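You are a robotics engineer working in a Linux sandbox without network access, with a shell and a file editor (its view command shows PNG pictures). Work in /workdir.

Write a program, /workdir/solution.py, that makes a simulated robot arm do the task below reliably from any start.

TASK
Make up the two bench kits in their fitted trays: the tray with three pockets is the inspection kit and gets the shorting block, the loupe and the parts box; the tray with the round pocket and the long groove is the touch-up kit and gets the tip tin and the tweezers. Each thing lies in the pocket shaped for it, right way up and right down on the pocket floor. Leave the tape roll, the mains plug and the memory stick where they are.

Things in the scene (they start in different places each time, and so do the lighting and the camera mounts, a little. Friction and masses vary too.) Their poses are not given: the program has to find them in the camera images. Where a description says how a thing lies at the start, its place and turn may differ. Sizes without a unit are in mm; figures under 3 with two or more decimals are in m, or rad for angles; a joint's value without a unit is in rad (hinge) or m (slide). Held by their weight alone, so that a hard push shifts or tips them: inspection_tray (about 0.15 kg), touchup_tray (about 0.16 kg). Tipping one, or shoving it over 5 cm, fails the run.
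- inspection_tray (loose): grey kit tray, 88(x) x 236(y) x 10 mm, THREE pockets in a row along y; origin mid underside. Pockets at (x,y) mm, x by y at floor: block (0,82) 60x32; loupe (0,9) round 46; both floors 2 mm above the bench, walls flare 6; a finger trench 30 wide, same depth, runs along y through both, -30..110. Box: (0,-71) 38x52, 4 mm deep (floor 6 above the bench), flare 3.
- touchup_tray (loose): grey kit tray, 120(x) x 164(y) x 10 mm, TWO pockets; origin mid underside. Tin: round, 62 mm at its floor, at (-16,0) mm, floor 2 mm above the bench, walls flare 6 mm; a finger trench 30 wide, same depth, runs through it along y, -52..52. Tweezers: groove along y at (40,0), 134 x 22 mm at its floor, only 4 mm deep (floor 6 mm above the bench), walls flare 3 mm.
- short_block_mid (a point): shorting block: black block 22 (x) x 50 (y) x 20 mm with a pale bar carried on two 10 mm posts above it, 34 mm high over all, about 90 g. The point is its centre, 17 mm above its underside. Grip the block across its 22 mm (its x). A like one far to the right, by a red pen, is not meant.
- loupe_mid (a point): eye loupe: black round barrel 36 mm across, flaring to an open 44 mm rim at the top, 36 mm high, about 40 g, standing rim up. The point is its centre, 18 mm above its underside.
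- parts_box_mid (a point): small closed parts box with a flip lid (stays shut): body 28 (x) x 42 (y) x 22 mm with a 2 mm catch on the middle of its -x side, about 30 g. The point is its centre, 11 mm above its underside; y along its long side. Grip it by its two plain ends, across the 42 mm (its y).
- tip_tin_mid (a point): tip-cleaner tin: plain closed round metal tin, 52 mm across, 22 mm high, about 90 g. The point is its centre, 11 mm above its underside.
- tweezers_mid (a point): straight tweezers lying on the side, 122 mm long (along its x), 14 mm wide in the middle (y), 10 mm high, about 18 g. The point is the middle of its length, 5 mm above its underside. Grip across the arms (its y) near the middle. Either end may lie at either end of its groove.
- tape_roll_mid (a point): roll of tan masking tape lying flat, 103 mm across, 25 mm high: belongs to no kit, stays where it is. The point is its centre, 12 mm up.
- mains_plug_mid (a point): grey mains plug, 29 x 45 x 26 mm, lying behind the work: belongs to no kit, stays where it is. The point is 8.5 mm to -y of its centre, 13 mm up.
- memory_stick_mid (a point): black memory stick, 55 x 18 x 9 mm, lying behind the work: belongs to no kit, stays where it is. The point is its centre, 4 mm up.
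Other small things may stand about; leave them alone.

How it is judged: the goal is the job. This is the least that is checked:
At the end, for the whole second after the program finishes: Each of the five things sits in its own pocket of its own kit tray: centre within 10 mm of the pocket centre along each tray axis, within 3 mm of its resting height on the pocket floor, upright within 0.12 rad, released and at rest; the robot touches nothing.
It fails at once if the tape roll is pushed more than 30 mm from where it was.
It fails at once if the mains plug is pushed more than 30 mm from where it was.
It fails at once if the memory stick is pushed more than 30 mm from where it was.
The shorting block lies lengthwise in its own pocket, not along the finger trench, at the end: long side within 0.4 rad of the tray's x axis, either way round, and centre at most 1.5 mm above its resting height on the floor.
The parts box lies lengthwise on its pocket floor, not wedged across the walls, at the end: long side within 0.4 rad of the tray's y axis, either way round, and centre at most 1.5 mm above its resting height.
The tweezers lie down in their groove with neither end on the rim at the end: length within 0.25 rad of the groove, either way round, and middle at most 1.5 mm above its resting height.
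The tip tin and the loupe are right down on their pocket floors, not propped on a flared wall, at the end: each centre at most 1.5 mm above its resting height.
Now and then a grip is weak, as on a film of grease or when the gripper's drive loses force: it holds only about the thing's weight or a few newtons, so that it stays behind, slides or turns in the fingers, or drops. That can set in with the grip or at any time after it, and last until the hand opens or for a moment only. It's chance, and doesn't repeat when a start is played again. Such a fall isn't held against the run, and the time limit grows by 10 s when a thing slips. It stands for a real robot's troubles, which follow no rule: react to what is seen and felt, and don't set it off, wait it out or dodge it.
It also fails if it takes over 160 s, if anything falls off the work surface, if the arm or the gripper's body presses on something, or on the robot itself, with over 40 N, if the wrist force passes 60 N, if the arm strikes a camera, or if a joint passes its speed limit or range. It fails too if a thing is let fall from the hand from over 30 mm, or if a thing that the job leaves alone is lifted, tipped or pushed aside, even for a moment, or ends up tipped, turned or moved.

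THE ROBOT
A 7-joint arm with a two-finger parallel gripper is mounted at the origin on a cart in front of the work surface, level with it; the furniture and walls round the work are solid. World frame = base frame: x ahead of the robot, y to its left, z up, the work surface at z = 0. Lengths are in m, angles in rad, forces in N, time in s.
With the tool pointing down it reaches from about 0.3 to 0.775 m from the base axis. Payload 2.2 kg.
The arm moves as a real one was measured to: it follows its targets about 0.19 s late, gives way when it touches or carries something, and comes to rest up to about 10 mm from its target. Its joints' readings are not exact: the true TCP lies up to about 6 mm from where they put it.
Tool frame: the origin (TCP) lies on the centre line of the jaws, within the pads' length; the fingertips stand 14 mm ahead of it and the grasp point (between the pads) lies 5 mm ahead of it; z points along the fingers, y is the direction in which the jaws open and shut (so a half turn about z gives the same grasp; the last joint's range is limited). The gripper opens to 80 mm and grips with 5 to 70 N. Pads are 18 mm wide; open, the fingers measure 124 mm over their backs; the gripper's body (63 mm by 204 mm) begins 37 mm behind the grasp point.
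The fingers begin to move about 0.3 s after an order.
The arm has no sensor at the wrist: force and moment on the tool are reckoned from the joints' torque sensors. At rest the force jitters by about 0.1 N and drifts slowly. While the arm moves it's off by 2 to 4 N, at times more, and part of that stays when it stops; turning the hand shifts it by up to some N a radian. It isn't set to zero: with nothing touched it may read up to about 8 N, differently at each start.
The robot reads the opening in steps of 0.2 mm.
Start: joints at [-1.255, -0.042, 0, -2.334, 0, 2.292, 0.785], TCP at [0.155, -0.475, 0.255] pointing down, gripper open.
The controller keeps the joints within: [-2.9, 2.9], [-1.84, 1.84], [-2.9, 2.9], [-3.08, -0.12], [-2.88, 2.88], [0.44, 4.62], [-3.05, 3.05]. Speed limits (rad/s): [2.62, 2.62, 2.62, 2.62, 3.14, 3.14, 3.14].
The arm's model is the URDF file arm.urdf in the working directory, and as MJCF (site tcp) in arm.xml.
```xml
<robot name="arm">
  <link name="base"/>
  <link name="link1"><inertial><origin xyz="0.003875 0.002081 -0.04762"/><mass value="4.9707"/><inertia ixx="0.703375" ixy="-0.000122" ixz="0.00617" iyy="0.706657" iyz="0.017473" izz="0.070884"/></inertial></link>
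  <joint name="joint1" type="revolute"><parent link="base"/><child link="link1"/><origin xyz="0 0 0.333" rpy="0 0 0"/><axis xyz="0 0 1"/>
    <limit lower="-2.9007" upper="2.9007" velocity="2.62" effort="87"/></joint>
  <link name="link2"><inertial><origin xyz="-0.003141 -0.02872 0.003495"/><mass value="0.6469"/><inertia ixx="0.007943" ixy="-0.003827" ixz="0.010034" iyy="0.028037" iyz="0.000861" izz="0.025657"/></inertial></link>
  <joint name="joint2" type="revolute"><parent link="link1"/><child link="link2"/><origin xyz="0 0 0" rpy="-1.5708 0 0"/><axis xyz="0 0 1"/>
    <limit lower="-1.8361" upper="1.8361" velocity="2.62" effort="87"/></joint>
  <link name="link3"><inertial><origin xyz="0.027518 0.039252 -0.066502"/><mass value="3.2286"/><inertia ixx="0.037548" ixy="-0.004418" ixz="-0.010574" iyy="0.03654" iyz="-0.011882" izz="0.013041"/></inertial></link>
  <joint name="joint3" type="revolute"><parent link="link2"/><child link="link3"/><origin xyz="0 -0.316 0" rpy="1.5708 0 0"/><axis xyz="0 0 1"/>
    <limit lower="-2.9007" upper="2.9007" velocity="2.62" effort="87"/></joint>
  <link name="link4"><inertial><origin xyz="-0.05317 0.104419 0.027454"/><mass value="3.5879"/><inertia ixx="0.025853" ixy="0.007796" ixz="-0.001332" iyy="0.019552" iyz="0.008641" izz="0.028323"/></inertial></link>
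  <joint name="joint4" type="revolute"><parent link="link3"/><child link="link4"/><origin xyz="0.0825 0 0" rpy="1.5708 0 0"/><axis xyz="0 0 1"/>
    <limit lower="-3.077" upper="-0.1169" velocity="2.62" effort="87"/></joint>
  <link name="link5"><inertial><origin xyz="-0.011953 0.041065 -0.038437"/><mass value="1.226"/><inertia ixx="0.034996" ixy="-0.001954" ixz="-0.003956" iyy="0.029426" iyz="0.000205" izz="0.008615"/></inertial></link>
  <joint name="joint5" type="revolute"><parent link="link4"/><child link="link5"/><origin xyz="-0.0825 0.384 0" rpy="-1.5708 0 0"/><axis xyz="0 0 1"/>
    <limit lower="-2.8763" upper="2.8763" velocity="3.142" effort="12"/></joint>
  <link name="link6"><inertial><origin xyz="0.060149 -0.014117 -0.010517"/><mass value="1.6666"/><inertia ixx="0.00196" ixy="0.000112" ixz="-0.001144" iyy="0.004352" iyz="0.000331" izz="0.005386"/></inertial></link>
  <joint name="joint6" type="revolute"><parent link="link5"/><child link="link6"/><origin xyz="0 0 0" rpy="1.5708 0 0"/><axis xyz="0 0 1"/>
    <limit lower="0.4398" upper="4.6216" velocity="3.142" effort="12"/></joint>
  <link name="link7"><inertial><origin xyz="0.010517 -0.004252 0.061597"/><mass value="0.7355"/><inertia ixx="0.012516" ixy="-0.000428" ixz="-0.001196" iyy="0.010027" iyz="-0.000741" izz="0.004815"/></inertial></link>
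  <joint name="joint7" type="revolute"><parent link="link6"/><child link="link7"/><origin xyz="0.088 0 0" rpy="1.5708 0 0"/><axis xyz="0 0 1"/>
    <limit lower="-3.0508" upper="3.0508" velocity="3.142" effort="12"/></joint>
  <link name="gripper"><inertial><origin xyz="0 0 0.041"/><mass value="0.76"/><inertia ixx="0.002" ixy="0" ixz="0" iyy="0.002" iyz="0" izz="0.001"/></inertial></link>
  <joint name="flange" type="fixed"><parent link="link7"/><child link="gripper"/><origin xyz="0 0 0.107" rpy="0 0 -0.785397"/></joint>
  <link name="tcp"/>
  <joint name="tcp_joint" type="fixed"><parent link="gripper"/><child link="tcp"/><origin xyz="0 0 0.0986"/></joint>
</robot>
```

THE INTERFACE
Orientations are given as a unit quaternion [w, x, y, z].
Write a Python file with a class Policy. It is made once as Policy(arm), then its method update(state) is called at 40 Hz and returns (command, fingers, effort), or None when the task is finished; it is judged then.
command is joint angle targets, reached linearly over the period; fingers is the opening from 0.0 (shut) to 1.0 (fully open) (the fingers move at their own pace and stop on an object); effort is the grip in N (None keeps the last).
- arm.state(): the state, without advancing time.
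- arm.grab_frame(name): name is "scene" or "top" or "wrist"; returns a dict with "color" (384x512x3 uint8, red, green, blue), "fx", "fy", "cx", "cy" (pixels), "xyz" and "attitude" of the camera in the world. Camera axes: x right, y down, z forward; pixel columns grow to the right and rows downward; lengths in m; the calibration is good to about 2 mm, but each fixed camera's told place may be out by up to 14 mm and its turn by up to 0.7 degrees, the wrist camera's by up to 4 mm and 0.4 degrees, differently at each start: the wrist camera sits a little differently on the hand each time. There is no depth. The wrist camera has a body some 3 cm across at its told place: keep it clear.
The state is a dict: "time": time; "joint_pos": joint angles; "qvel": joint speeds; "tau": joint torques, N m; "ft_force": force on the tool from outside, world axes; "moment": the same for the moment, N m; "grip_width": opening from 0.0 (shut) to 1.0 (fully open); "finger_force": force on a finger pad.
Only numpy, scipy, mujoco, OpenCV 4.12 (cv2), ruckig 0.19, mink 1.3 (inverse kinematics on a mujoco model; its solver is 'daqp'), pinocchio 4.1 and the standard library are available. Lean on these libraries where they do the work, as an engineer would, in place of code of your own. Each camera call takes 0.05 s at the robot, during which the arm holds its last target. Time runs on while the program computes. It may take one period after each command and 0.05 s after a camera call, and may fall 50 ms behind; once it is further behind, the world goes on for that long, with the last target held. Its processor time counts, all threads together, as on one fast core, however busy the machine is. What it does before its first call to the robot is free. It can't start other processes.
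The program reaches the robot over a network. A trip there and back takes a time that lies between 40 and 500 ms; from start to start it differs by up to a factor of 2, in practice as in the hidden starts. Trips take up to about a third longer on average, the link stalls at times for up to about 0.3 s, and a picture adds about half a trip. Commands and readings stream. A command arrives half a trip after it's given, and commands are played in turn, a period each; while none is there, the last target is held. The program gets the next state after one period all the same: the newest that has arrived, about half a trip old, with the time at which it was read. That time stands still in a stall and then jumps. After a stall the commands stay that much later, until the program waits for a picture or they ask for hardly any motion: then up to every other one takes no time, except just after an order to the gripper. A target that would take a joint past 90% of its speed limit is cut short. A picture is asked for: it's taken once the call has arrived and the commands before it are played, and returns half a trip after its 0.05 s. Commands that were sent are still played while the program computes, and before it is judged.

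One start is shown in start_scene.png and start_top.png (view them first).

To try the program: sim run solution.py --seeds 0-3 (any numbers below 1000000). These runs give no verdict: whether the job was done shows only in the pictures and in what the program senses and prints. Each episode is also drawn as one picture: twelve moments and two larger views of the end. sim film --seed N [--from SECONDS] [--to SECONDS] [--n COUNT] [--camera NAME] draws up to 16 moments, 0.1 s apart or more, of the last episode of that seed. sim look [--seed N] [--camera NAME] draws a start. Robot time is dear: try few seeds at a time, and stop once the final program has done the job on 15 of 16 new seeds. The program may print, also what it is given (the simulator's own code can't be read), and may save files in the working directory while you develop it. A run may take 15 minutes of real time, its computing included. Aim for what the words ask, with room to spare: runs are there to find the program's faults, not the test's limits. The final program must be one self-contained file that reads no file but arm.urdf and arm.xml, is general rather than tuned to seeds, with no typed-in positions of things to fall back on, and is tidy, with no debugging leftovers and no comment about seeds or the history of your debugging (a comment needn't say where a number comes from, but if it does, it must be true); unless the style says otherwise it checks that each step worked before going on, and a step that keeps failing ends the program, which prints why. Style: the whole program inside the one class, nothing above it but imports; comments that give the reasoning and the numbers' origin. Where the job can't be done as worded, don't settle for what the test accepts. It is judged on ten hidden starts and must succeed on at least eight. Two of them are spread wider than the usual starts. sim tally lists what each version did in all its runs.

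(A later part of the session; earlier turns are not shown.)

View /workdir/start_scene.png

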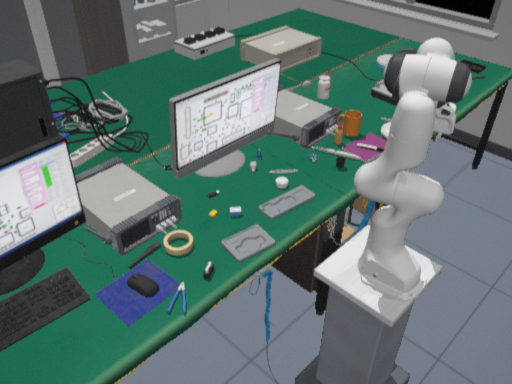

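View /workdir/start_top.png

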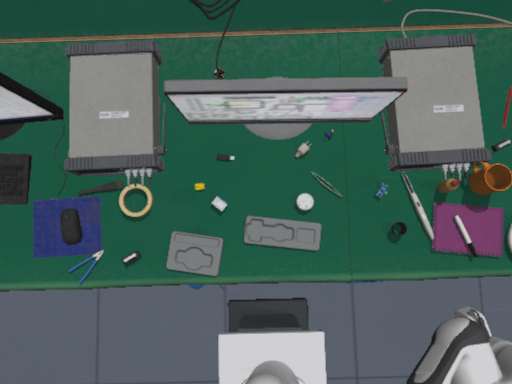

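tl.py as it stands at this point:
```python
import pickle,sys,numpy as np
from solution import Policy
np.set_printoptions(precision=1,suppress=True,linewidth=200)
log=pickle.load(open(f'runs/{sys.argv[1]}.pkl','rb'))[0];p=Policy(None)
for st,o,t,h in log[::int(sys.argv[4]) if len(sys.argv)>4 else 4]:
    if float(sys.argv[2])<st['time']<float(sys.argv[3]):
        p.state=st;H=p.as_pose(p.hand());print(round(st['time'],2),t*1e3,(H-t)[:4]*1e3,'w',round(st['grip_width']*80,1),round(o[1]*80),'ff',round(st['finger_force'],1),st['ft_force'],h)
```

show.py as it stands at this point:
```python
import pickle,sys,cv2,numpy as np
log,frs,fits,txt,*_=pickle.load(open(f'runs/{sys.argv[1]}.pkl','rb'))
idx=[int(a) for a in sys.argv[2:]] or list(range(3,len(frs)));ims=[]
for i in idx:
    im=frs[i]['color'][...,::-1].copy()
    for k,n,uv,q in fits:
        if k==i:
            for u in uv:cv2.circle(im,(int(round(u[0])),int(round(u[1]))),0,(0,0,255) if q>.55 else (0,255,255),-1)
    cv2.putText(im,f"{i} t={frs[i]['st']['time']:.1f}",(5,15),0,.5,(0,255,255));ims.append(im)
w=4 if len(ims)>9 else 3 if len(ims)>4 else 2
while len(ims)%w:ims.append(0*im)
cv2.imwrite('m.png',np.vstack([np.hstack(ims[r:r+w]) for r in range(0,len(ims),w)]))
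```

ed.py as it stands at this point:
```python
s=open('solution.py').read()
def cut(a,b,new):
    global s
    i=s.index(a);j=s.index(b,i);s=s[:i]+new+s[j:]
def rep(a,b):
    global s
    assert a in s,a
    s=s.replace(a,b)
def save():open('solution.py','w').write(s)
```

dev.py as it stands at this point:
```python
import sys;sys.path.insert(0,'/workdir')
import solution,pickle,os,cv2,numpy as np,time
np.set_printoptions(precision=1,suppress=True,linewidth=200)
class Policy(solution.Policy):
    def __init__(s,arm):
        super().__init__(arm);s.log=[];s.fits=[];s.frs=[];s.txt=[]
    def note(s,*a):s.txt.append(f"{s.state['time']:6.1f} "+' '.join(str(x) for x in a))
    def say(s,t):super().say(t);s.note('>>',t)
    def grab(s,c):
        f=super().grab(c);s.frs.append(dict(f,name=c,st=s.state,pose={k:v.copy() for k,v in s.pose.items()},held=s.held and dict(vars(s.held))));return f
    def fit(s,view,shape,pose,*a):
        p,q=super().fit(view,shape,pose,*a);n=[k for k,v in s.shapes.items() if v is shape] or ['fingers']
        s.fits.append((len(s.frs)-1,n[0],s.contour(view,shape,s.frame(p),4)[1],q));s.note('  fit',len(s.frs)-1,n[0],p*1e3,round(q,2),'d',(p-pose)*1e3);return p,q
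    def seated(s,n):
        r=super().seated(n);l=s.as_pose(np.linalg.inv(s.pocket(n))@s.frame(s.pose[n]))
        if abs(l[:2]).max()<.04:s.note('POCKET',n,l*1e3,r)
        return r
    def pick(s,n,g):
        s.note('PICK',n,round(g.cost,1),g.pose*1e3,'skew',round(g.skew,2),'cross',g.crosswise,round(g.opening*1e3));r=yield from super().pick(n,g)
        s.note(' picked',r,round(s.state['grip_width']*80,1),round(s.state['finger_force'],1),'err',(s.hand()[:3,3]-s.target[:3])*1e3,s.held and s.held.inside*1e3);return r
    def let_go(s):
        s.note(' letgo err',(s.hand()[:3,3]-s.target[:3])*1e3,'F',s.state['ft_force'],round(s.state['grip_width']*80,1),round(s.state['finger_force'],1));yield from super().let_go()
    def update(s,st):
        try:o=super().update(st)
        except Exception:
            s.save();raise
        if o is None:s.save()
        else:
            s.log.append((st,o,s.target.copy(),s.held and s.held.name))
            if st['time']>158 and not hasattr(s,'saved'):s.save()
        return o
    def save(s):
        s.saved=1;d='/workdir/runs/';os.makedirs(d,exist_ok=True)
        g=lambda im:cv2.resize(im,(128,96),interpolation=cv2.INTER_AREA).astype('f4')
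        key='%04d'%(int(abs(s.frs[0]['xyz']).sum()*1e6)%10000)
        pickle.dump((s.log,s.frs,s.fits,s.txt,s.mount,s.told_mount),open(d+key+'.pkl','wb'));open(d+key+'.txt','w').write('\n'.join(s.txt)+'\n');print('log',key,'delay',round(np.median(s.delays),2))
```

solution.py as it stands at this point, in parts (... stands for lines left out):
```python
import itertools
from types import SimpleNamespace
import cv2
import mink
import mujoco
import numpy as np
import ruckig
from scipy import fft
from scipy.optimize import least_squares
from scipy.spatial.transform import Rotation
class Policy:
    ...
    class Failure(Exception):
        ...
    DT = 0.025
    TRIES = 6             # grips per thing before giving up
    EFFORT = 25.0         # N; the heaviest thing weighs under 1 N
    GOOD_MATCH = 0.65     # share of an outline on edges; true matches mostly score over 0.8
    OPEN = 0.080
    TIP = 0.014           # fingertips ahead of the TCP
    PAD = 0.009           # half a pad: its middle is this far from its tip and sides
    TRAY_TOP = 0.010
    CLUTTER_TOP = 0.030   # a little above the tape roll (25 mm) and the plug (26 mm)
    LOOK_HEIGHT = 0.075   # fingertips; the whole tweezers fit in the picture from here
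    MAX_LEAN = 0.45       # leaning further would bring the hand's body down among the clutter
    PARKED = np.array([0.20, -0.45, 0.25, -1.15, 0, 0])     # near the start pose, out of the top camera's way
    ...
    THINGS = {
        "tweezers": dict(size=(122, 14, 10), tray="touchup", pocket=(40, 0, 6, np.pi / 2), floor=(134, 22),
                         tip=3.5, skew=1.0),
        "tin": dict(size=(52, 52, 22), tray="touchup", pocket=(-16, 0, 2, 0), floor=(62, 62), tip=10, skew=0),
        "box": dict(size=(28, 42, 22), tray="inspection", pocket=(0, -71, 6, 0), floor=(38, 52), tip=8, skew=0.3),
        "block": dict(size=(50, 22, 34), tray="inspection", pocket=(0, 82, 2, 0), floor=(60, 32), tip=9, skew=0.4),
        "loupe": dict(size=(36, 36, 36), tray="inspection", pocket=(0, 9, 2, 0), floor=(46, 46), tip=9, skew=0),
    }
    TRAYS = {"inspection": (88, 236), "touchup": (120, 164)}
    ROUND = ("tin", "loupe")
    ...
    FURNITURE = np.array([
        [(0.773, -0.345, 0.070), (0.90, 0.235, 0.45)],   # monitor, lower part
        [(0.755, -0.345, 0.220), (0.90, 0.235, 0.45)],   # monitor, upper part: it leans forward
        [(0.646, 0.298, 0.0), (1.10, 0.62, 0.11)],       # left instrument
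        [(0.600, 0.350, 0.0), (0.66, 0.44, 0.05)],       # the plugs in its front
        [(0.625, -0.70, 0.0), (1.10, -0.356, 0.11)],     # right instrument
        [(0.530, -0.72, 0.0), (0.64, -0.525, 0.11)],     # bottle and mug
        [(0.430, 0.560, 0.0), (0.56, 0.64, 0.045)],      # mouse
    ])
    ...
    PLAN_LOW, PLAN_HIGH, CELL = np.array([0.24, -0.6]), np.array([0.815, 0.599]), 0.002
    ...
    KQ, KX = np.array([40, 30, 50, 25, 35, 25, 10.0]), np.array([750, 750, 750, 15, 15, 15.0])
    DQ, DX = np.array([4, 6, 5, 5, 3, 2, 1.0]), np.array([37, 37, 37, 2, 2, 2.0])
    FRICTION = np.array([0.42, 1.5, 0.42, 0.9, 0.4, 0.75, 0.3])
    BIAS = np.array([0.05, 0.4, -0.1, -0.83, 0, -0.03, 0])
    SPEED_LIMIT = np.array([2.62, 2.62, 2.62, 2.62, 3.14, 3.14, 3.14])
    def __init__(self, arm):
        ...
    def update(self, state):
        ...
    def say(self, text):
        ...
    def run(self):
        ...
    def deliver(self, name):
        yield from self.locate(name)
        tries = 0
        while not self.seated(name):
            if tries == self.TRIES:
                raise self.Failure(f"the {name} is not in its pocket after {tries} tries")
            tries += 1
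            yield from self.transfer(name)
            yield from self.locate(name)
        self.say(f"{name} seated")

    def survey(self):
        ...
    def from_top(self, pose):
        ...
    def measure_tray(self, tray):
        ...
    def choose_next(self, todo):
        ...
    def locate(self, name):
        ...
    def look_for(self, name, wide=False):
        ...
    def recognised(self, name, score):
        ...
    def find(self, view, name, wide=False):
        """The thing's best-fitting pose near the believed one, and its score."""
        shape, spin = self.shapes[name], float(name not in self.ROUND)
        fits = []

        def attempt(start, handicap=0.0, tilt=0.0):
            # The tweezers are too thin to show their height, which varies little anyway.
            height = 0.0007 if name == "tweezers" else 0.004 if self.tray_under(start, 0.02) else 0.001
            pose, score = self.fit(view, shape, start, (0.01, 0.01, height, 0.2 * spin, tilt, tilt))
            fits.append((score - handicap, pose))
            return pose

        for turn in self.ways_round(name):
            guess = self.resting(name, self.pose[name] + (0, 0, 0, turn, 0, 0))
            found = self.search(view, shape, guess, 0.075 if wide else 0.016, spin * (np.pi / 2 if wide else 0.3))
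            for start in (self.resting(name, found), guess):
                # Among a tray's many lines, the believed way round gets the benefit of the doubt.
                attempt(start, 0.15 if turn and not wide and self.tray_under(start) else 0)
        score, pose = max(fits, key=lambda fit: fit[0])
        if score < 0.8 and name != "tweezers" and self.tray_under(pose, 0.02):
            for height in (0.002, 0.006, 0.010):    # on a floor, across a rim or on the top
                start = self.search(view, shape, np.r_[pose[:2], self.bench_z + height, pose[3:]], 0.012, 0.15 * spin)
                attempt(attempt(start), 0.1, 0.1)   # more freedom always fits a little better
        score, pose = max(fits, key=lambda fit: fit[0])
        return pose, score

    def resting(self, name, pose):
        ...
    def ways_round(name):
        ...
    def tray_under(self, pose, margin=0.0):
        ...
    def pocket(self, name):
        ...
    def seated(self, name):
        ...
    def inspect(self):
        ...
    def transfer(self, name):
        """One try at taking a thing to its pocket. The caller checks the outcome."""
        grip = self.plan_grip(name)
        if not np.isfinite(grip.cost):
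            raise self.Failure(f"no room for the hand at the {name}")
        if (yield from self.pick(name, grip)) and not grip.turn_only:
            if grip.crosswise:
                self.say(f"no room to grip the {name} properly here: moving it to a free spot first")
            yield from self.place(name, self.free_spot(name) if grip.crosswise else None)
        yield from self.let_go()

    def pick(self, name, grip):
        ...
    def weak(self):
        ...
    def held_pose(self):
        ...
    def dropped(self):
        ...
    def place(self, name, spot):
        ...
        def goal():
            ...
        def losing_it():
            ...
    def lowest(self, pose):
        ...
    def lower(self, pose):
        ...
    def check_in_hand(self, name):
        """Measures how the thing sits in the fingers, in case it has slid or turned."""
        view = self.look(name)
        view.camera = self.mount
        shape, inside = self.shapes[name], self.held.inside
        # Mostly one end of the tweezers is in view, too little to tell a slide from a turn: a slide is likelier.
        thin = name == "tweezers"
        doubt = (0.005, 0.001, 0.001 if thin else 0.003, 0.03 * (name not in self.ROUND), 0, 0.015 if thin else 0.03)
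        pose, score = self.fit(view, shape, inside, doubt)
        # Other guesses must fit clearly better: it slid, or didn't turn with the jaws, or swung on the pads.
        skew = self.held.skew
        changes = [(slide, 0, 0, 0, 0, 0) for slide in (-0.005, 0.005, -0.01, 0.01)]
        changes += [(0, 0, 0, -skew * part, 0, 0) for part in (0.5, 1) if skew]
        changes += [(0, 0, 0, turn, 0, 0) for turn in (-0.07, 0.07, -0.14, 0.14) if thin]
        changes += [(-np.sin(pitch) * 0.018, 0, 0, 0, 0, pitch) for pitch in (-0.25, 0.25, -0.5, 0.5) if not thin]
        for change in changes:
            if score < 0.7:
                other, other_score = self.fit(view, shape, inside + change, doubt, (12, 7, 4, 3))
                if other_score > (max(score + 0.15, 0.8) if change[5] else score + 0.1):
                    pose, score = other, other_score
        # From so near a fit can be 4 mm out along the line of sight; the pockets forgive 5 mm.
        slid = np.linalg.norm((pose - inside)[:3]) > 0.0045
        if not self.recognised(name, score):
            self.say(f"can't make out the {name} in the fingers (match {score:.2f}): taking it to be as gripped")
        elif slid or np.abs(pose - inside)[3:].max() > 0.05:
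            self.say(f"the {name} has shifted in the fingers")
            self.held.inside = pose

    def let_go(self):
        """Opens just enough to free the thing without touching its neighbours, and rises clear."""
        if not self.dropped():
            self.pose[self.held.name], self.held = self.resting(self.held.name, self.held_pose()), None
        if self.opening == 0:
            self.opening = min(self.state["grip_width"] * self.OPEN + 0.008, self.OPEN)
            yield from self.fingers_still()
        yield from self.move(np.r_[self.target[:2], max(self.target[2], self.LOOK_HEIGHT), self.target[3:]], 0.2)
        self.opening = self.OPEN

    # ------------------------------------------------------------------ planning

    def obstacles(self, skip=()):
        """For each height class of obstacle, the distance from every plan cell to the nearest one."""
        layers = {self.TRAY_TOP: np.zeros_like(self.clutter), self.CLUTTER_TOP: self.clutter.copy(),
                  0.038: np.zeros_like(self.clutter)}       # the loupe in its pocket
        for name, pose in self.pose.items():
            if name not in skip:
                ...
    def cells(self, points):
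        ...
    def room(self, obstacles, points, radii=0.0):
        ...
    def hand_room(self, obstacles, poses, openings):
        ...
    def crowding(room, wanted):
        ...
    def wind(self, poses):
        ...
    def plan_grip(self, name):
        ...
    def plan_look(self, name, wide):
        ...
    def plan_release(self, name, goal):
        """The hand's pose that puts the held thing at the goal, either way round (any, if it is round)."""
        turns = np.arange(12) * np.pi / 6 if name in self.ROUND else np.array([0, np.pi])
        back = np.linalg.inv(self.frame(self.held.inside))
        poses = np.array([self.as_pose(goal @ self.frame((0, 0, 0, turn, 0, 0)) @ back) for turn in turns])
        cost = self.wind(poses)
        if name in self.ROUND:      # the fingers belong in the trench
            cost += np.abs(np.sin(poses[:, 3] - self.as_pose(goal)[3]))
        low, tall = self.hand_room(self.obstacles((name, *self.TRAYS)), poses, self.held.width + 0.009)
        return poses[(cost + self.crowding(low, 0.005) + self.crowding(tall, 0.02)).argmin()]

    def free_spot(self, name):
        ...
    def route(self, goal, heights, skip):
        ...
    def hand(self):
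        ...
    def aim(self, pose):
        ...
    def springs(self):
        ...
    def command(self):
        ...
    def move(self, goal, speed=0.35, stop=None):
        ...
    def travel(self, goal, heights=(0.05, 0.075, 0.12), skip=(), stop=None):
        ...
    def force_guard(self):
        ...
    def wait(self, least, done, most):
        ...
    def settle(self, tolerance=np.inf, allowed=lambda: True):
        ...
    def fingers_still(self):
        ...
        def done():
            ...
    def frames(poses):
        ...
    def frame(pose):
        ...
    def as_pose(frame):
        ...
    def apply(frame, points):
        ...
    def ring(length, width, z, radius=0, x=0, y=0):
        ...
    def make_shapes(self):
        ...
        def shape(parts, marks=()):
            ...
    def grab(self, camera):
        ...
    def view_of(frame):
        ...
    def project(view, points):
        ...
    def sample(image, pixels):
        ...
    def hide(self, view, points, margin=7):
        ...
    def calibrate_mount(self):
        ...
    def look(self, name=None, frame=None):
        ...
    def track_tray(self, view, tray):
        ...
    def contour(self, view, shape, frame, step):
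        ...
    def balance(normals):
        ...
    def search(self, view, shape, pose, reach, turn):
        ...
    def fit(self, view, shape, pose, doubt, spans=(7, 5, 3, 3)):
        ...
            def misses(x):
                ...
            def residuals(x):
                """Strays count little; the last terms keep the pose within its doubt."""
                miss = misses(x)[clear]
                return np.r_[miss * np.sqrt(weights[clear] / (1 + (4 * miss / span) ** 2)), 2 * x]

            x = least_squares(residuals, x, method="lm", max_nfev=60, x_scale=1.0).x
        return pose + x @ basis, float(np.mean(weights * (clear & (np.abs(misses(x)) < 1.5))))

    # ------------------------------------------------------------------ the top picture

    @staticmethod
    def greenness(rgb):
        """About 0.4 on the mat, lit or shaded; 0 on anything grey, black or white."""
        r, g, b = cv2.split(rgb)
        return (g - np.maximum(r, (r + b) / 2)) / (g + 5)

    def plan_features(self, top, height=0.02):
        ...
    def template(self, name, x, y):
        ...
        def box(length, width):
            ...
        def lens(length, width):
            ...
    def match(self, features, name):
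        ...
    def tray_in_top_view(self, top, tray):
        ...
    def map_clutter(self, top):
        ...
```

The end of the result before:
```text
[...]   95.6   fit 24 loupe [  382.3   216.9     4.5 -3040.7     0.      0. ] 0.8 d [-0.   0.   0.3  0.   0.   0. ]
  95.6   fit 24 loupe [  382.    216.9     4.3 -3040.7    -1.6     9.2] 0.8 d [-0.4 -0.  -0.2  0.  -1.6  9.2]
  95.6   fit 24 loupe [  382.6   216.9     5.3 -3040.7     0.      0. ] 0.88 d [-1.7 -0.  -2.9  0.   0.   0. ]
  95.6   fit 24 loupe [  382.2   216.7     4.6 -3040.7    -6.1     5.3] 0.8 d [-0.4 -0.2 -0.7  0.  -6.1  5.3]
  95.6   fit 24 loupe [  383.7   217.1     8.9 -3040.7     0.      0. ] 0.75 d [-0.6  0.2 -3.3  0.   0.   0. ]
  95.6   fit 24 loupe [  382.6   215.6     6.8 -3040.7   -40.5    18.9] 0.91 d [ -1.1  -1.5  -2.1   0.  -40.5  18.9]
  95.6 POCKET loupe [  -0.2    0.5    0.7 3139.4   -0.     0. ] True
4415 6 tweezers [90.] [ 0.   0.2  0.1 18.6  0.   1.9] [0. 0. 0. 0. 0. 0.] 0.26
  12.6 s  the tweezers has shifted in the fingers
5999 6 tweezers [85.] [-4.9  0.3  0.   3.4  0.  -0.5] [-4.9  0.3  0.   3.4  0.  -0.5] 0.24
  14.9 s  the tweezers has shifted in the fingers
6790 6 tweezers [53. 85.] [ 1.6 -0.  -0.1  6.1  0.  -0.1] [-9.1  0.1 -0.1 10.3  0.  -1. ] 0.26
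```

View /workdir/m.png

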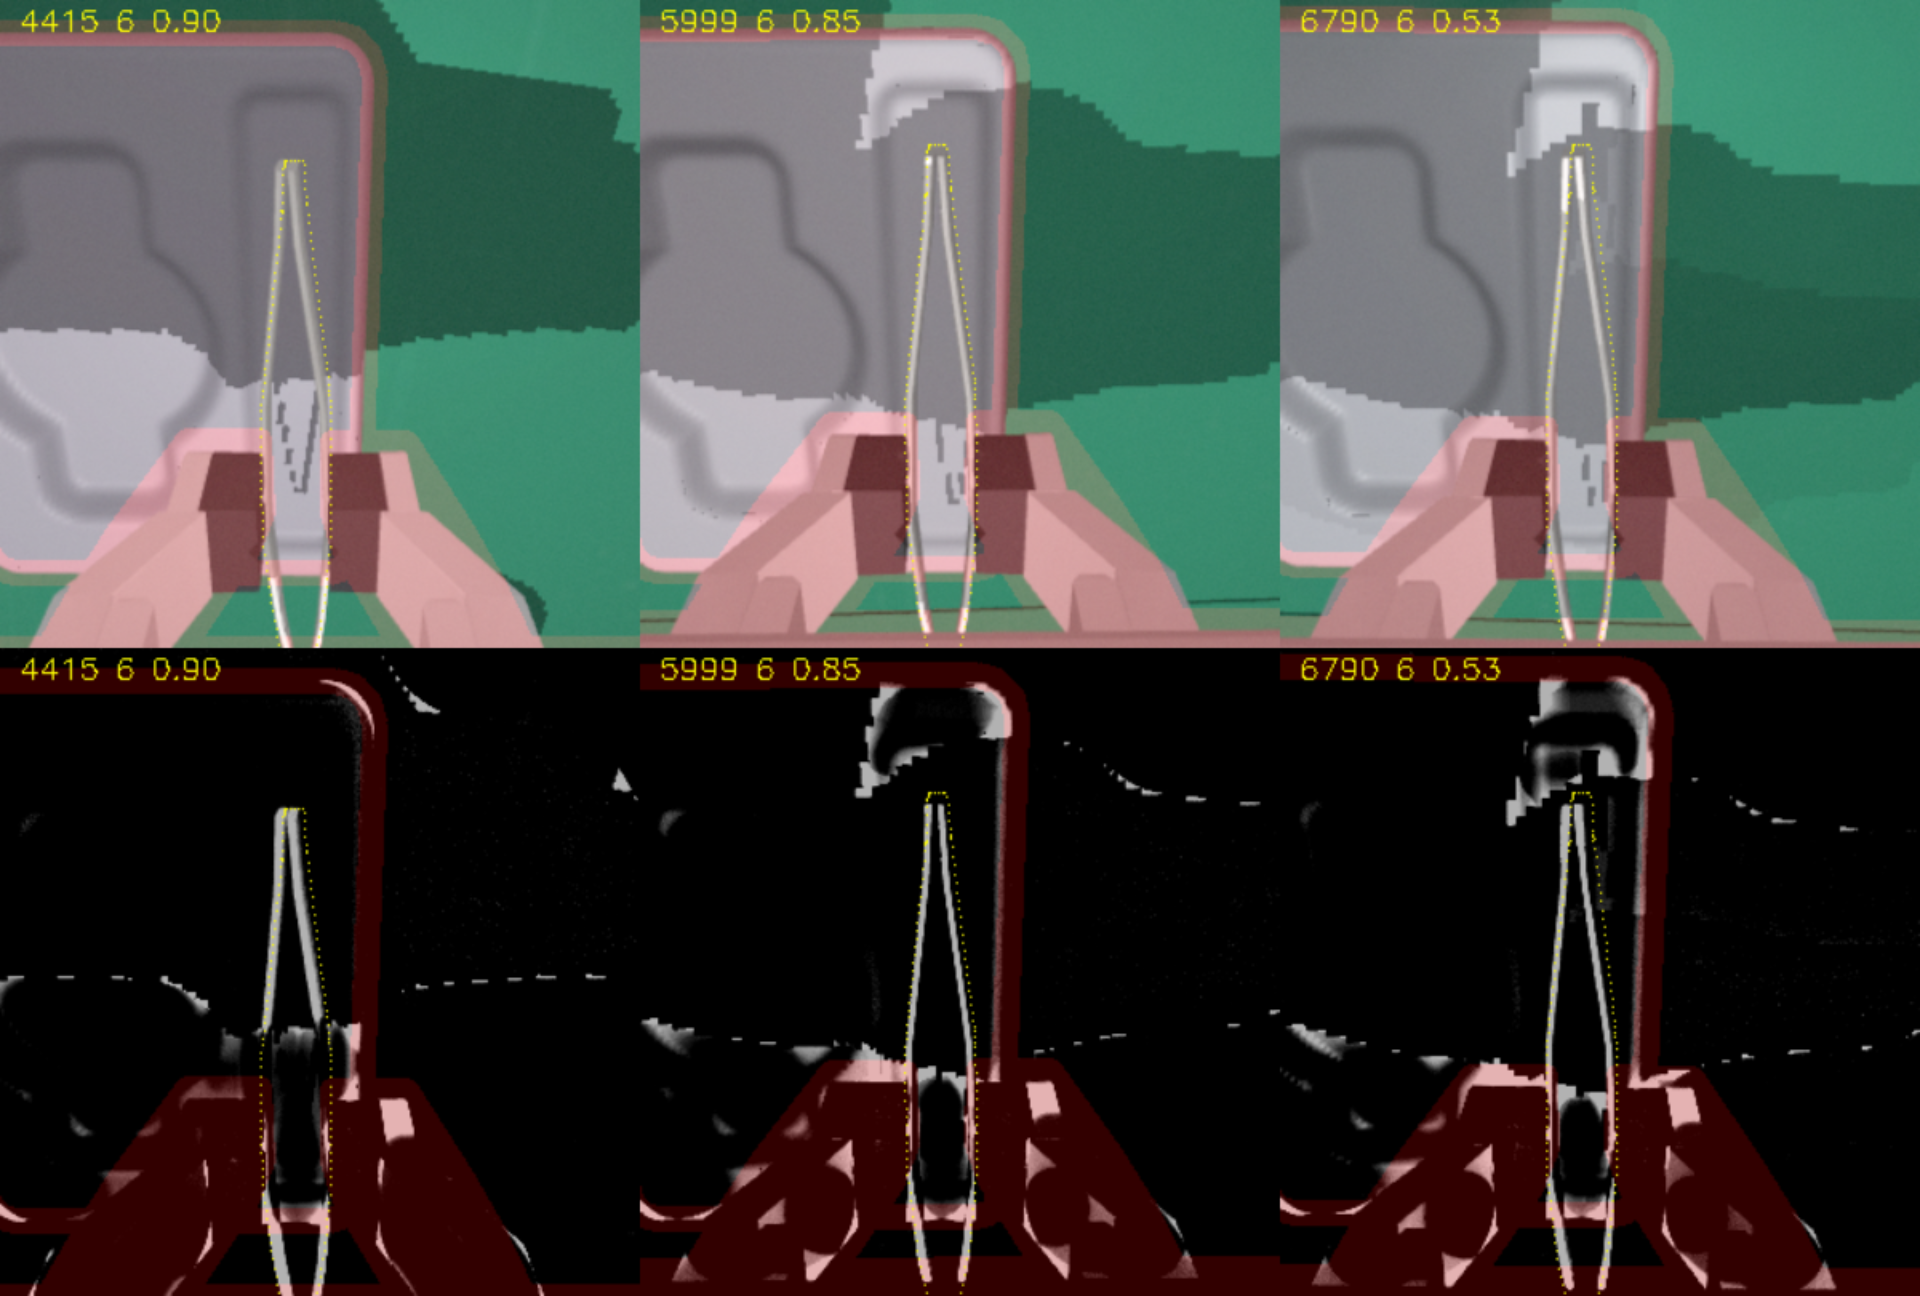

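```bash
cd /workdir && awk '$1>62 && $1<93' runs/4415.txt | cut -c1-140; python tl.py 4415 76 82 6; python show.py 4415 18 20 21 22
```

View /workdir/m.png

```text
  63.8   fit 17 inspection [384.6 207.1   2.2  98.1   0.    0. ] 1.0 d [ 3.1  2.1 -0.  -3.5  0.   0. ]
  63.8   fit 17 block [   -1.6     0.1   -10.6 -3141.7     0.     -6.3] 0.78 d [-0.8  0.1 -0.8 -0.1  0.  -8.4]
  66.4  letgo err [ 0.4 -1.1  0.3] F [ 0.1 -3.3  3.3] 21.7 25.0
  68.3   fit 18 inspection [385.  207.2   1.9  99.6   0.    0. ] 1.0 d [ 0.5  0.1 -0.3  1.5  0.   0. ]
  68.3   fit 18 block [371.  287.1   4.1  99.7   0.    0. ] 0.56 d [ 0.  -0.5  0.2  2.3  0.   0. ]
  68.3   fit 18 block [378.2 287.7   1.9 101.1   0.    0. ] 0.75 d [ 1.2  0.1 -2.   3.7  0.   0. ]
  68.3   fit 18 block [370.9 287.1   4.2  99.7   0.    0. ] 0.56 d [ 0.7 -0.6 -0.  -1.4  0.   0. ]
  68.3   fit 18 block [ 376.1  287.6    5.1   98.1   13.3 -130.4] 0.6 d [   5.2    0.5    0.8   -1.7   13.3 -130.4]
  68.3   fit 18 block [370.2 287.    5.9  99.6   0.    0. ] 0.56 d [ 0.1 -0.6 -2.4 -1.5  0.   0. ]
  68.3   fit 18 block [ 375.4  287.5    5.9   96.4   10.1 -124. ] 0.6 d [   5.2    0.4    0.1   -3.2   10.1 -124. ]
  68.3   fit 18 block [368.3 289.9   8.9 301.8   0.    0. ] 0.41 d [ 2.1  0.2 -3.3 50.7  0.   0. ]
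  68.3   fit 18 block [368.3 289.4   8.6 298.8 -18.8   6.2] 0.42 d [  0.1  -0.5  -0.3  -3.  -18.8   6.2]
  68.3 POCKET block [ 1.2 -1.3 -2.   1.5 -0.   0. ] True
  68.3 >> block seated
  70.9   fit 19 loupe [  549.4  -152.5     2.  -1570.8     0.      0. ] 1.0 d [ 1.1 -0.5 -0.2  0.   0.   0. ]
  70.9   fit 19 loupe [  549.4  -152.5     2.  -1570.8     0.      0. ] 1.0 d [-4.9 -4.5 -0.2  0.   0.   0. ]
  70.9 PICK loupe 0.0 [ 549.4 -152.5   13.7 3141.6   -0.    -0. ] skew 0.0 cross False 61
  74.4  picked True 36.2 42.6 err [-0.1  0.5  0.7] [ -0.1   0.  -12.4   0.    0.    0.3]
  77.5   fit 20 inspection [383.2 206.4   1.9 100.5   0.    0. ] 0.99 d [-1.8 -0.8  0.1  1.   0.   0. ]
  77.5   fit 20 loupe [  0.4   0.8 -11.6   0.    0.    0.3] 1.0 d [0.4 0.8 0.8 0.  0.  0.1]
  80.3  letgo err [ 0.6 -0.   1.3] F [-1.7 -5.   4. ] 36.2 41.9
  82.2   fit 21 inspection [383.4 206.5   1.9 100.7   0.    0. ] 1.0 d [0.2 0.1 0.  0.2 0.  0. ]
  82.2   fit 21 loupe [  382.1   208.9     3.8 -3040.      0.      0. ] 1.0 d [ 1.1 -0.5 -0.1  0.   0.   0. ]
  82.2   fit 21 loupe [  382.1   208.9     3.8 -3040.      0.      0. ] 1.0 d [-0.9 -6.5 -0.1  0.   0.   0. ]
  82.2 POCKET loupe [   -1.1    -6.5    -0.1 -3140.7    -0.      0. ] False
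  82.2 PICK loupe 0.1 [ 382.1  208.9   13.4 2457.8   -0.    -0. ] skew 0.0 cross False 61
  85.8  picked True 35.3 22.5 err [ 0.9  0.6 -0. ] [ 0.3  0.  -9.6  0.   0.  -1.3]
  87.9   fit 22 inspection [382.9 206.4   1.8 100.2   0.    0. ] 0.95 d [-0.5 -0.1 -0.1 -0.5  0.   0. ]
  87.9   fit 22 loupe [ 0.7 -0.4 -9.5  0.   0.  -1.7] 1.0 d [ 0.4 -0.4  0.1  0.   0.  -0.4]
  90.4  letgo err [0.1 0.2 0.7] F [-0.8 -4.2  3.5] 35.3 22.8
  92.3   fit 23 inspection [383.4 206.5   1.9 100.8   0.    0. ] 1.0 d [0.5 0.1 0.1 0.6 0.  0. ]
  92.3   fit 23 loupe [  382.7   215.7     3.8 -3040.7     0.      0. ] 1.0 d [ 0.6  0.1 -0.1  0.   0.   0. ]
  92.3   fit 23 loupe [  382.7   215.7     3.8 -3040.7     0.      0. ] 1.0 d [ 0.6  0.1 -0.1  0.   0.   0. ]
  92.3 POCKET loupe [    0.3     0.2    -0.1 -3141.5    -0.      0. ] True
  92.3 >> loupe seated
76.09 [ 457.5   52.4   58.6 3196.9   -0.     0.1] [   25.2   -49.3    -1.6 -6297. ] w 36.2 0 ff 41.2 [-0.2 -4.8  2.8] loupe
76.24 [ 442.7   85.4   58.6 3205.8   -0.     0.2] [   24.9   -49.6    -1.4 -6297.5] w 36.2 0 ff 41.2 [ 0.6 -3.5  2.6] loupe
76.39 [ 427.9  118.4   58.6 3214.8   -0.     0.2] [   24.7   -49.8    -1.3 -6297.9] w 36.2 0 ff 41.2 [-0.7 -3.6  2.5] loupe
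76.54 [ 413.1  151.4   58.6 3223.7   -0.     0.2] [   24.5   -50.     -1.1 -6298.3] w 36.2 0 ff 41.2 [-2.4 -3.8  3.5] loupe
76.69 [ 398.3  184.3   58.6 3232.5   -0.     0.2] [   24.3   -50.2    -0.9 -6298.7] w 36.2 0 ff 41.2 [ 1.3 -4.2  2.2] loupe
76.84 [ 387.   209.6   58.6 3239.4   -0.     0.2] [   20.8   -42.7    -0.8 -6297. ] w 36.2 0 ff 41.2 [ 0.2 -4.5  2.6] loupe
76.99 [ 384.1  216.1   58.6 3241.1   -0.     0.3] [    9.7   -19.     -0.7 -6290.3] w 36.2 0 ff 41.2 [ 0.3 -4.1  2.2] loupe
77.14 [ 384.   216.2   58.6 3241.1   -0.     0.3] [    1.6    -3.     -1.2 -6284.1] w 36.2 0 ff 41.2 [-1.1 -3.2  2.4] loupe
77.29 [ 384.   216.2   58.6 3241.1   -0.     0.3] [   -0.1    -0.3    -1.4 -6282.6] w 36.2 0 ff 41.2 [-0.1 -4.3  3. ] loupe
77.71 [ 383.9  216.1   56.7 3241.2   -0.     0.3] [    0.1    -0.2     0.5 -6282.7] w 36.2 0 ff 41.2 [-0.3 -4.3  3.3] loupe
77.86 [ 383.2  215.8   44.  3241.6   -0.     0.3] [    0.8     0.1    12.9 -6283.1] w 36.2 0 ff 41.2 [-0.9 -4.6  3.8] loupe
78.01 [ 382.4  215.5   30.8 3242.    -0.     0.3] [    2.5     1.     19.9 -6283.5] w 36.2 0 ff 41.2 [ 0.1 -4.5  3.5] loupe
78.16 [ 382.2  215.4   28.3 3242.1   -0.     0.3] [    1.7     0.6     9.5 -6283.7] w 36.2 0 ff 41.2 [-1.6 -4.6  3.4] loupe
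78.31 [ 382.2  215.4   28.3 3242.1   -0.     0.3] [   -0.4    -0.5     1.1 -6283.8] w 36.2 0 ff 41.2 [-0.3 -4.4  1.7] loupe
78.46 [ 382.2  215.4   28.3 3242.1   -0.     0.3] [   -0.4    -0.5    -0.7 -6283.7] w 36.2 0 ff 41.2 [-0.5 -4.1  2.8] loupe
78.61 [ 382.2  215.4   28.3 3242.1   -0.     0.3] [    0.1    -0.2    -1.  -6283.8] w 36.2 0 ff 41.2 [-0.7 -3.1  2.4] loupe
78.76 [ 382.2  215.4   28.3 3242.1   -0.     0.3] [    0.3    -0.1    -1.  -6283.8] w 36.2 0 ff 41.2 [-0.8 -3.2  2. ] loupe
78.91 [ 382.2  215.4   28.3 3242.1   -0.     0.3] [    0.4    -0.6    -1.  -6283.9] w 36.2 0 ff 41.2 [-0.7 -3.9  2.3] loupe
79.06 [ 382.2  215.4   28.3 3242.1   -0.     0.3] [    0.4    -0.6    -1.  -6283.3] w 36.2 0 ff 41.2 [-0.4 -3.6  1.5] loupe
79.21 [ 382.2  215.4   28.3 3242.1   -0.     0.3] [    0.4    -0.6    -1.  -6283. ] w 36.2 0 ff 41.2 [-0.4 -3.5  2.2] loupe
79.36 [ 382.2  215.4   28.3 3242.1   -0.     0.3] [    0.3    -0.5    -0.8 -6282.5] w 36.2 0 ff 41.2 [ 0.  -3.5  2.4] loupe
79.5 [ 382.2  215.4   28.3 3242.1   -0.     0.3] [   -0.     -0.2    -0.2 -6281.7] w 36.2 0 ff 41.2 [ 0.4 -3.1  2.5] loupe
79.66 [ 382.2  215.4   25.3 3242.1   -0.     0.3] [   -0.2    -0.1     3.1 -6281.4] w 36.2 0 ff 41.2 [ 0.7 -2.8  2.6] loupe
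79.81 [ 382.2  215.4   17.9 3242.1   -0.     0.3] [   -0.3    -0.2    10.3 -6281.4] w 36.2 0 ff 41.2 [ 1.2 -2.7  2.7] loupe
79.96 [ 382.2  215.4   14.8 3242.1   -0.     0.3] [    0.3     0.1     8.4 -6281.4] w 36.2 0 ff 41.2 [-0.2 -6.1  2. ] loupe
80.11 [ 382.2  215.4   14.8 3242.1   -0.     0.3] [   -0.1    -0.1     1.7 -6281.6] w 36.2 0 ff 41.2 [-1.4 -4.6  2.6] loupe
80.26 [ 382.2  215.4   14.8 3242.1   -0.     0.3] [    0.6    -0.      1.3 -6282.1] w 36.2 0 ff 41.9 [-1.4 -5.   4. ] loupe
80.41 [ 382.2  215.4   14.8 3242.1   -0.     0.3] [    0.6     0.      1.3 -6282.1] w 36.2 44 ff 41.9 [-1.6 -5.1  4.2] None
80.56 [ 382.2  215.4   14.8 3242.1   -0.     0.3] [    0.6    -0.      1.3 -6282.1] w 36.2 44 ff 41.9 [-1.5 -5.2  4. ] None
80.7 [ 382.2  215.4   14.8 3242.1   -0.     0.3] [    0.6     0.      1.3 -6282.1] w 36.6 44 ff 10.9 [-1.3 -4.4  3.2] None
80.86 [ 382.2  215.4   14.8 3242.1   -0.     0.3] [    0.4    -0.2     0.5 -6282.1] w 43.7 44 ff 0.1 [-0.5 -3.5  2.9] None
81.01 [ 382.2  215.4   20.2 3242.1   -0.     0.3] [    0.3    -0.2    -5.6 -6282.1] w 44.3 44 ff 0.0 [-1.  -4.4  3.6] None
81.16 [ 382.2  215.4   41.8 3242.1   -0.     0.3] [    0.5    -0.1   -26.8 -6282.1] w 44.3 44 ff 0.1 [-0.5 -4.3  2.6] None
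81.31 [ 382.2  215.4   65.9 3242.1   -0.     0.3] [   -1.1    -1.    -39.6 -6282.1] w 44.3 44 ff 0.0 [-0.1 -4.7  1.7] None
81.46 [ 382.2  215.4   74.8 3242.1   -0.     0.3] [   -0.4    -0.5   -25.1 -6282.1] w 44.3 44 ff 0.0 [-1.1 -3.9  3.6] None
81.61 [ 382.6  215.4   75.  3242.1   -0.     0.1] [    1.3     0.6    -6.1 -6282.1] w 44.3 80 ff 0.0 [-0.8 -3.6  3.9] None
81.76 [ 383.   215.4   75.  3242.1    0.    -0. ] [    1.1     0.7    -0.4 -6282.2] w 44.3 80 ff 0.0 [-1.  -5.7  2.8] None
81.91 [ 383.   215.4   75.  3242.1    0.    -0. ] [    0.8     0.5    -0.2 -6282.1] w 44.3 80 ff 0.0 [-0.1 -5.6  2.5] None
```

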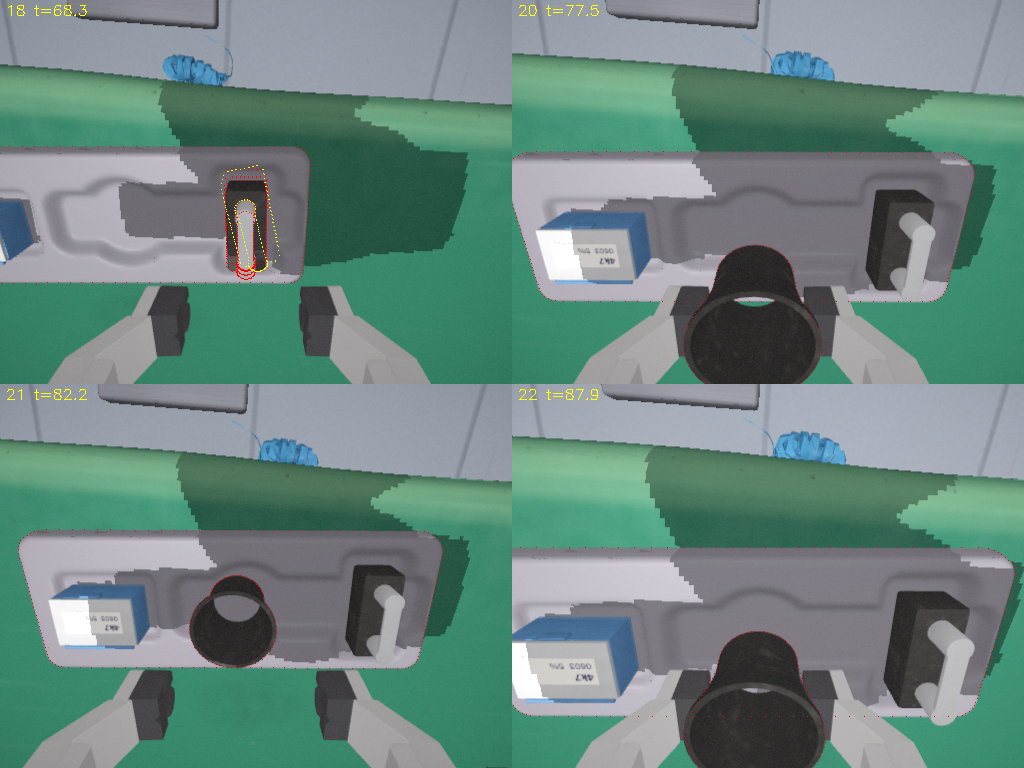

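```bash
cd /workdir && python - <<'E'
from ed import *
rep("        yield from self.let_go()\n","        yield from self.let_go(name)\n")
rep("    def let_go(self):\n","    def let_go(self, name):\n")
rep('''            self.opening = min(self.state["grip_width"] * self.OPEN + 0.008, self.OPEN)
''','''            self.opening = self.release_opening(name, self.state["grip_width"] * self.OPEN)
''')
rep('''    # ------------------------------------------------------------------ planning
''','''    def release_opening(self, name, width):
        """Leaves 4 mm on each side. The rising fingers must also pass the loupe's 44 mm rim."""
        return min((max(width, 0.044) if name == "loupe" else width) + 0.008, self.OPEN)

    # ------------------------------------------------------------------ planning
''')
rep('''        low, tall = self.hand_room(self.obstacles((name, *self.TRAYS)), poses, self.held.width + 0.009)
''','''        opening = self.release_opening(name, self.held.width)
        low, tall = self.hand_room(self.obstacles((name, *self.TRAYS)), poses, opening)
''')
rep('''        score, pose = max(fits, key=lambda fit: fit[0])
        return pose, score

    def resting''','''        score, pose = max(fits, key=lambda fit: fit[0])
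        return (self.align_ends(view, pose) if name == "tweezers" else pose), score

    def resting''')
rep('''        # From so near a fit can be''','''        if thin:
            pose = self.align_ends(view, pose)
        # From so near a fit can be''')
rep('''    # ------------------------------------------------------------------ the top picture
''','''    def align_ends(self, view, pose):
        """Slides the tweezers' pose lengthwise to where their pale line ends. They taper so
        gently that their outline fits nearly as well 10 mm off."""
        frame, step = self.frame(pose), 0.0005
        slides = np.arange(-40, 41) * step
        strength = np.zeros(len(slides))
        for end, top in ((-0.061, 0.0095), (0.0615, 0.006)):
            out = np.sign(end)
            # From 10 mm inside the end at the shortest slide to 3 mm beyond it at the longest.
            along, across = np.meshgrid(end + out * np.arange(-60, 47) * step, np.arange(-12, 13) * step, indexing="ij")
            pixels = self.project(view, self.apply(frame, np.dstack([along, across, 0 * along + top])))
            pale = self.sample(view.tones[..., 0], pixels)
            line = pale[:, 6:-6].max(axis=1) - pale[:, [0, -1]].mean(axis=1)
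            windows = np.lib.stride_tricks.sliding_window_view(np.c_[line, self.sample(view.free, pixels)[:, 12]], 27, 0)
            drop = windows[:, 0, :20].mean(axis=1) - windows[:, 0, 21:].mean(axis=1)
            strength += (np.maximum(drop, 0) * windows[:, 1, 14:].min(axis=1))[::int(out)]
        if strength.max() < 0.15:       # a clear end gives 0.7, the most that the thin lines' picture holds
            return pose
        return np.r_[pose[:3] + slides[strength.argmax()] * frame[:3, 0], pose[3:]]

    # ------------------------------------------------------------------ the top picture
''')
rep('''            tries += 1
''','''            if tries:
                self.say(f"the {name} is not seated yet: trying again")
            tries += 1
''')
save()
d=open('dev.py').read().replace("def let_go(s):","def let_go(s,n):").replace("super().let_go()","super().let_go(n)");open('dev.py','w').write(d)
E
cat > ae.py <<'E'
import pickle,numpy as np,cv2,glob
from solution import Policy
from types import SimpleNamespace as N
np.set_printoptions(precision=1,suppress=True,linewidth=200)
ims=[]
for fn in sorted(glob.glob('old/*.pkl')):
    log,frs,fits,txt,mount,told=pickle.load(open(fn,'rb'));out=[]
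    for i in sorted({k for k,n,_,q in fits if n=='tweezers'}):
        f=frs[i]
        p=Policy(None);p.state=f['st'];p.mount=mount;p.told_mount=told;p.pose={k:v.copy() for k,v in f['pose'].items()};p.clutter=np.zeros(p.plan_xy.shape[:2],'u1');p.grab=lambda c:f
        p.bench_z=np.mean([p.pose[t][2] for t in p.TRAYS]);oa=p.align_ends;R=[];p.say=lambda t:0
        def al(v,q):
            r=oa(v,q);R.append((v,q,r));return r
        p.align_ends=al
        if f['held']:
            p.held=N(**{'skew':0,**f['held']});i0=p.held.inside.copy();p.check_in_hand('tweezers');v,q,r=R[0];out.append(f"hand {1e3*(q-i0)[0]:.1f}->{1e3*(r-i0)[0]:.1f}")
        else:
            p.find(p.look('tweezers'),'tweezers');v,q,r=R[0];g=np.linalg.inv(p.pocket('tweezers'))
            out.append(f"tray {1e3*p.apply(g,q[:3])[0]:.1f}->{1e3*p.apply(g,r[:3])[0]:.1f}" if p.tray_under(q) else f"bench {1e3*(r-q)[:3]@p.frame(q)[:3,0]:.1f}")
    print(fn[4:8],' | '.join(out))
E
python ae.py
```

```text
0131 bench 0.0 | hand -0.9->-0.4 | tray -1.5->-2.5 | tray -1.2->-1.2
1194 bench 0.0 | hand -0.9->-0.4 | tray -0.1->-0.1 | tray -0.4->-0.4 | tray -0.4->-0.4
2311 bench 0.0 | hand -2.5->-7.9 | tray 5.1->5.1 | hand -1.0->1.5 | tray 0.5->0.5 | tray 2.1->2.1
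2367 bench -0.5 | hand -2.4->-0.4 | tray -0.8->-0.3
2570 bench 0.0 | hand -1.0->-0.5 | tray 0.5->-0.0 | tray 0.1->0.1
3775 bench -1.0 | hand -6.7->5.6 | tray 0.2->0.7 | tray -4.0->1.5
4228 bench 0.0 | hand -1.2->-0.7 | tray -1.1->-1.1 | tray -0.5->-0.5
4415 bench -0.5 | hand 0.0->2.0 | tray -0.5->-0.0 | tray 0.3->0.3
4573 bench -1.0 | hand -0.6->0.4 | tray 4.8->5.3 | tray 5.8->5.8
5368 bench 0.5 | bench 0.0 | hand 1.8->5.2 | tray -1.5->-2.0 | tray -2.9->-2.9
5613 bench 0.0 | hand -1.1->-0.6 | tray 0.6->0.6
5832 bench -0.5 | hand 0.2->1.7 | tray 0.0->0.5 | tray 0.7->1.2
5999 bench -0.5 | hand -4.9->-0.4 | tray 3.4->3.4
6519 bench 0.0 | hand -0.8->1.2 | tray -1.3->-0.8 | tray 0.1->0.1
6547 bench 0.0 | hand -1.1->-0.6 | tray 1.5->1.5 | tray 0.7->0.7
6790 bench -1.0 | hand -9.1->-0.6 | tray 1.3->6.3
7652 bench -1.0 | bench -1.5 | hand 0.6->1.1 | tray 1.9->0.9 | tray 2.4->2.4
8709 bench -0.5 | hand 0.2->3.2 | tray 5.5->6.0 | tray 6.4->6.4 | tray 6.3->6.3
9336 bench 0.0 | bench 0.0 | hand -4.5->-0.6 | tray -0.3->-0.3 | tray 0.7->0.7
9382 bench -0.5 | hand -0.5->0.5 | tray 5.3->5.8 | tray 6.6->6.6 | tray 6.4->6.4 | hand -2.4->-0.4 | tray 3.9->3.9
9901 bench -0.5 | hand -1.8->-1.8 | tray 1.0->1.0 | tray 1.0->1.0
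9932 bench 0.0 | hand -1.0->0.5 | tray 1.3->0.8 | tray 0.7->0.7
```

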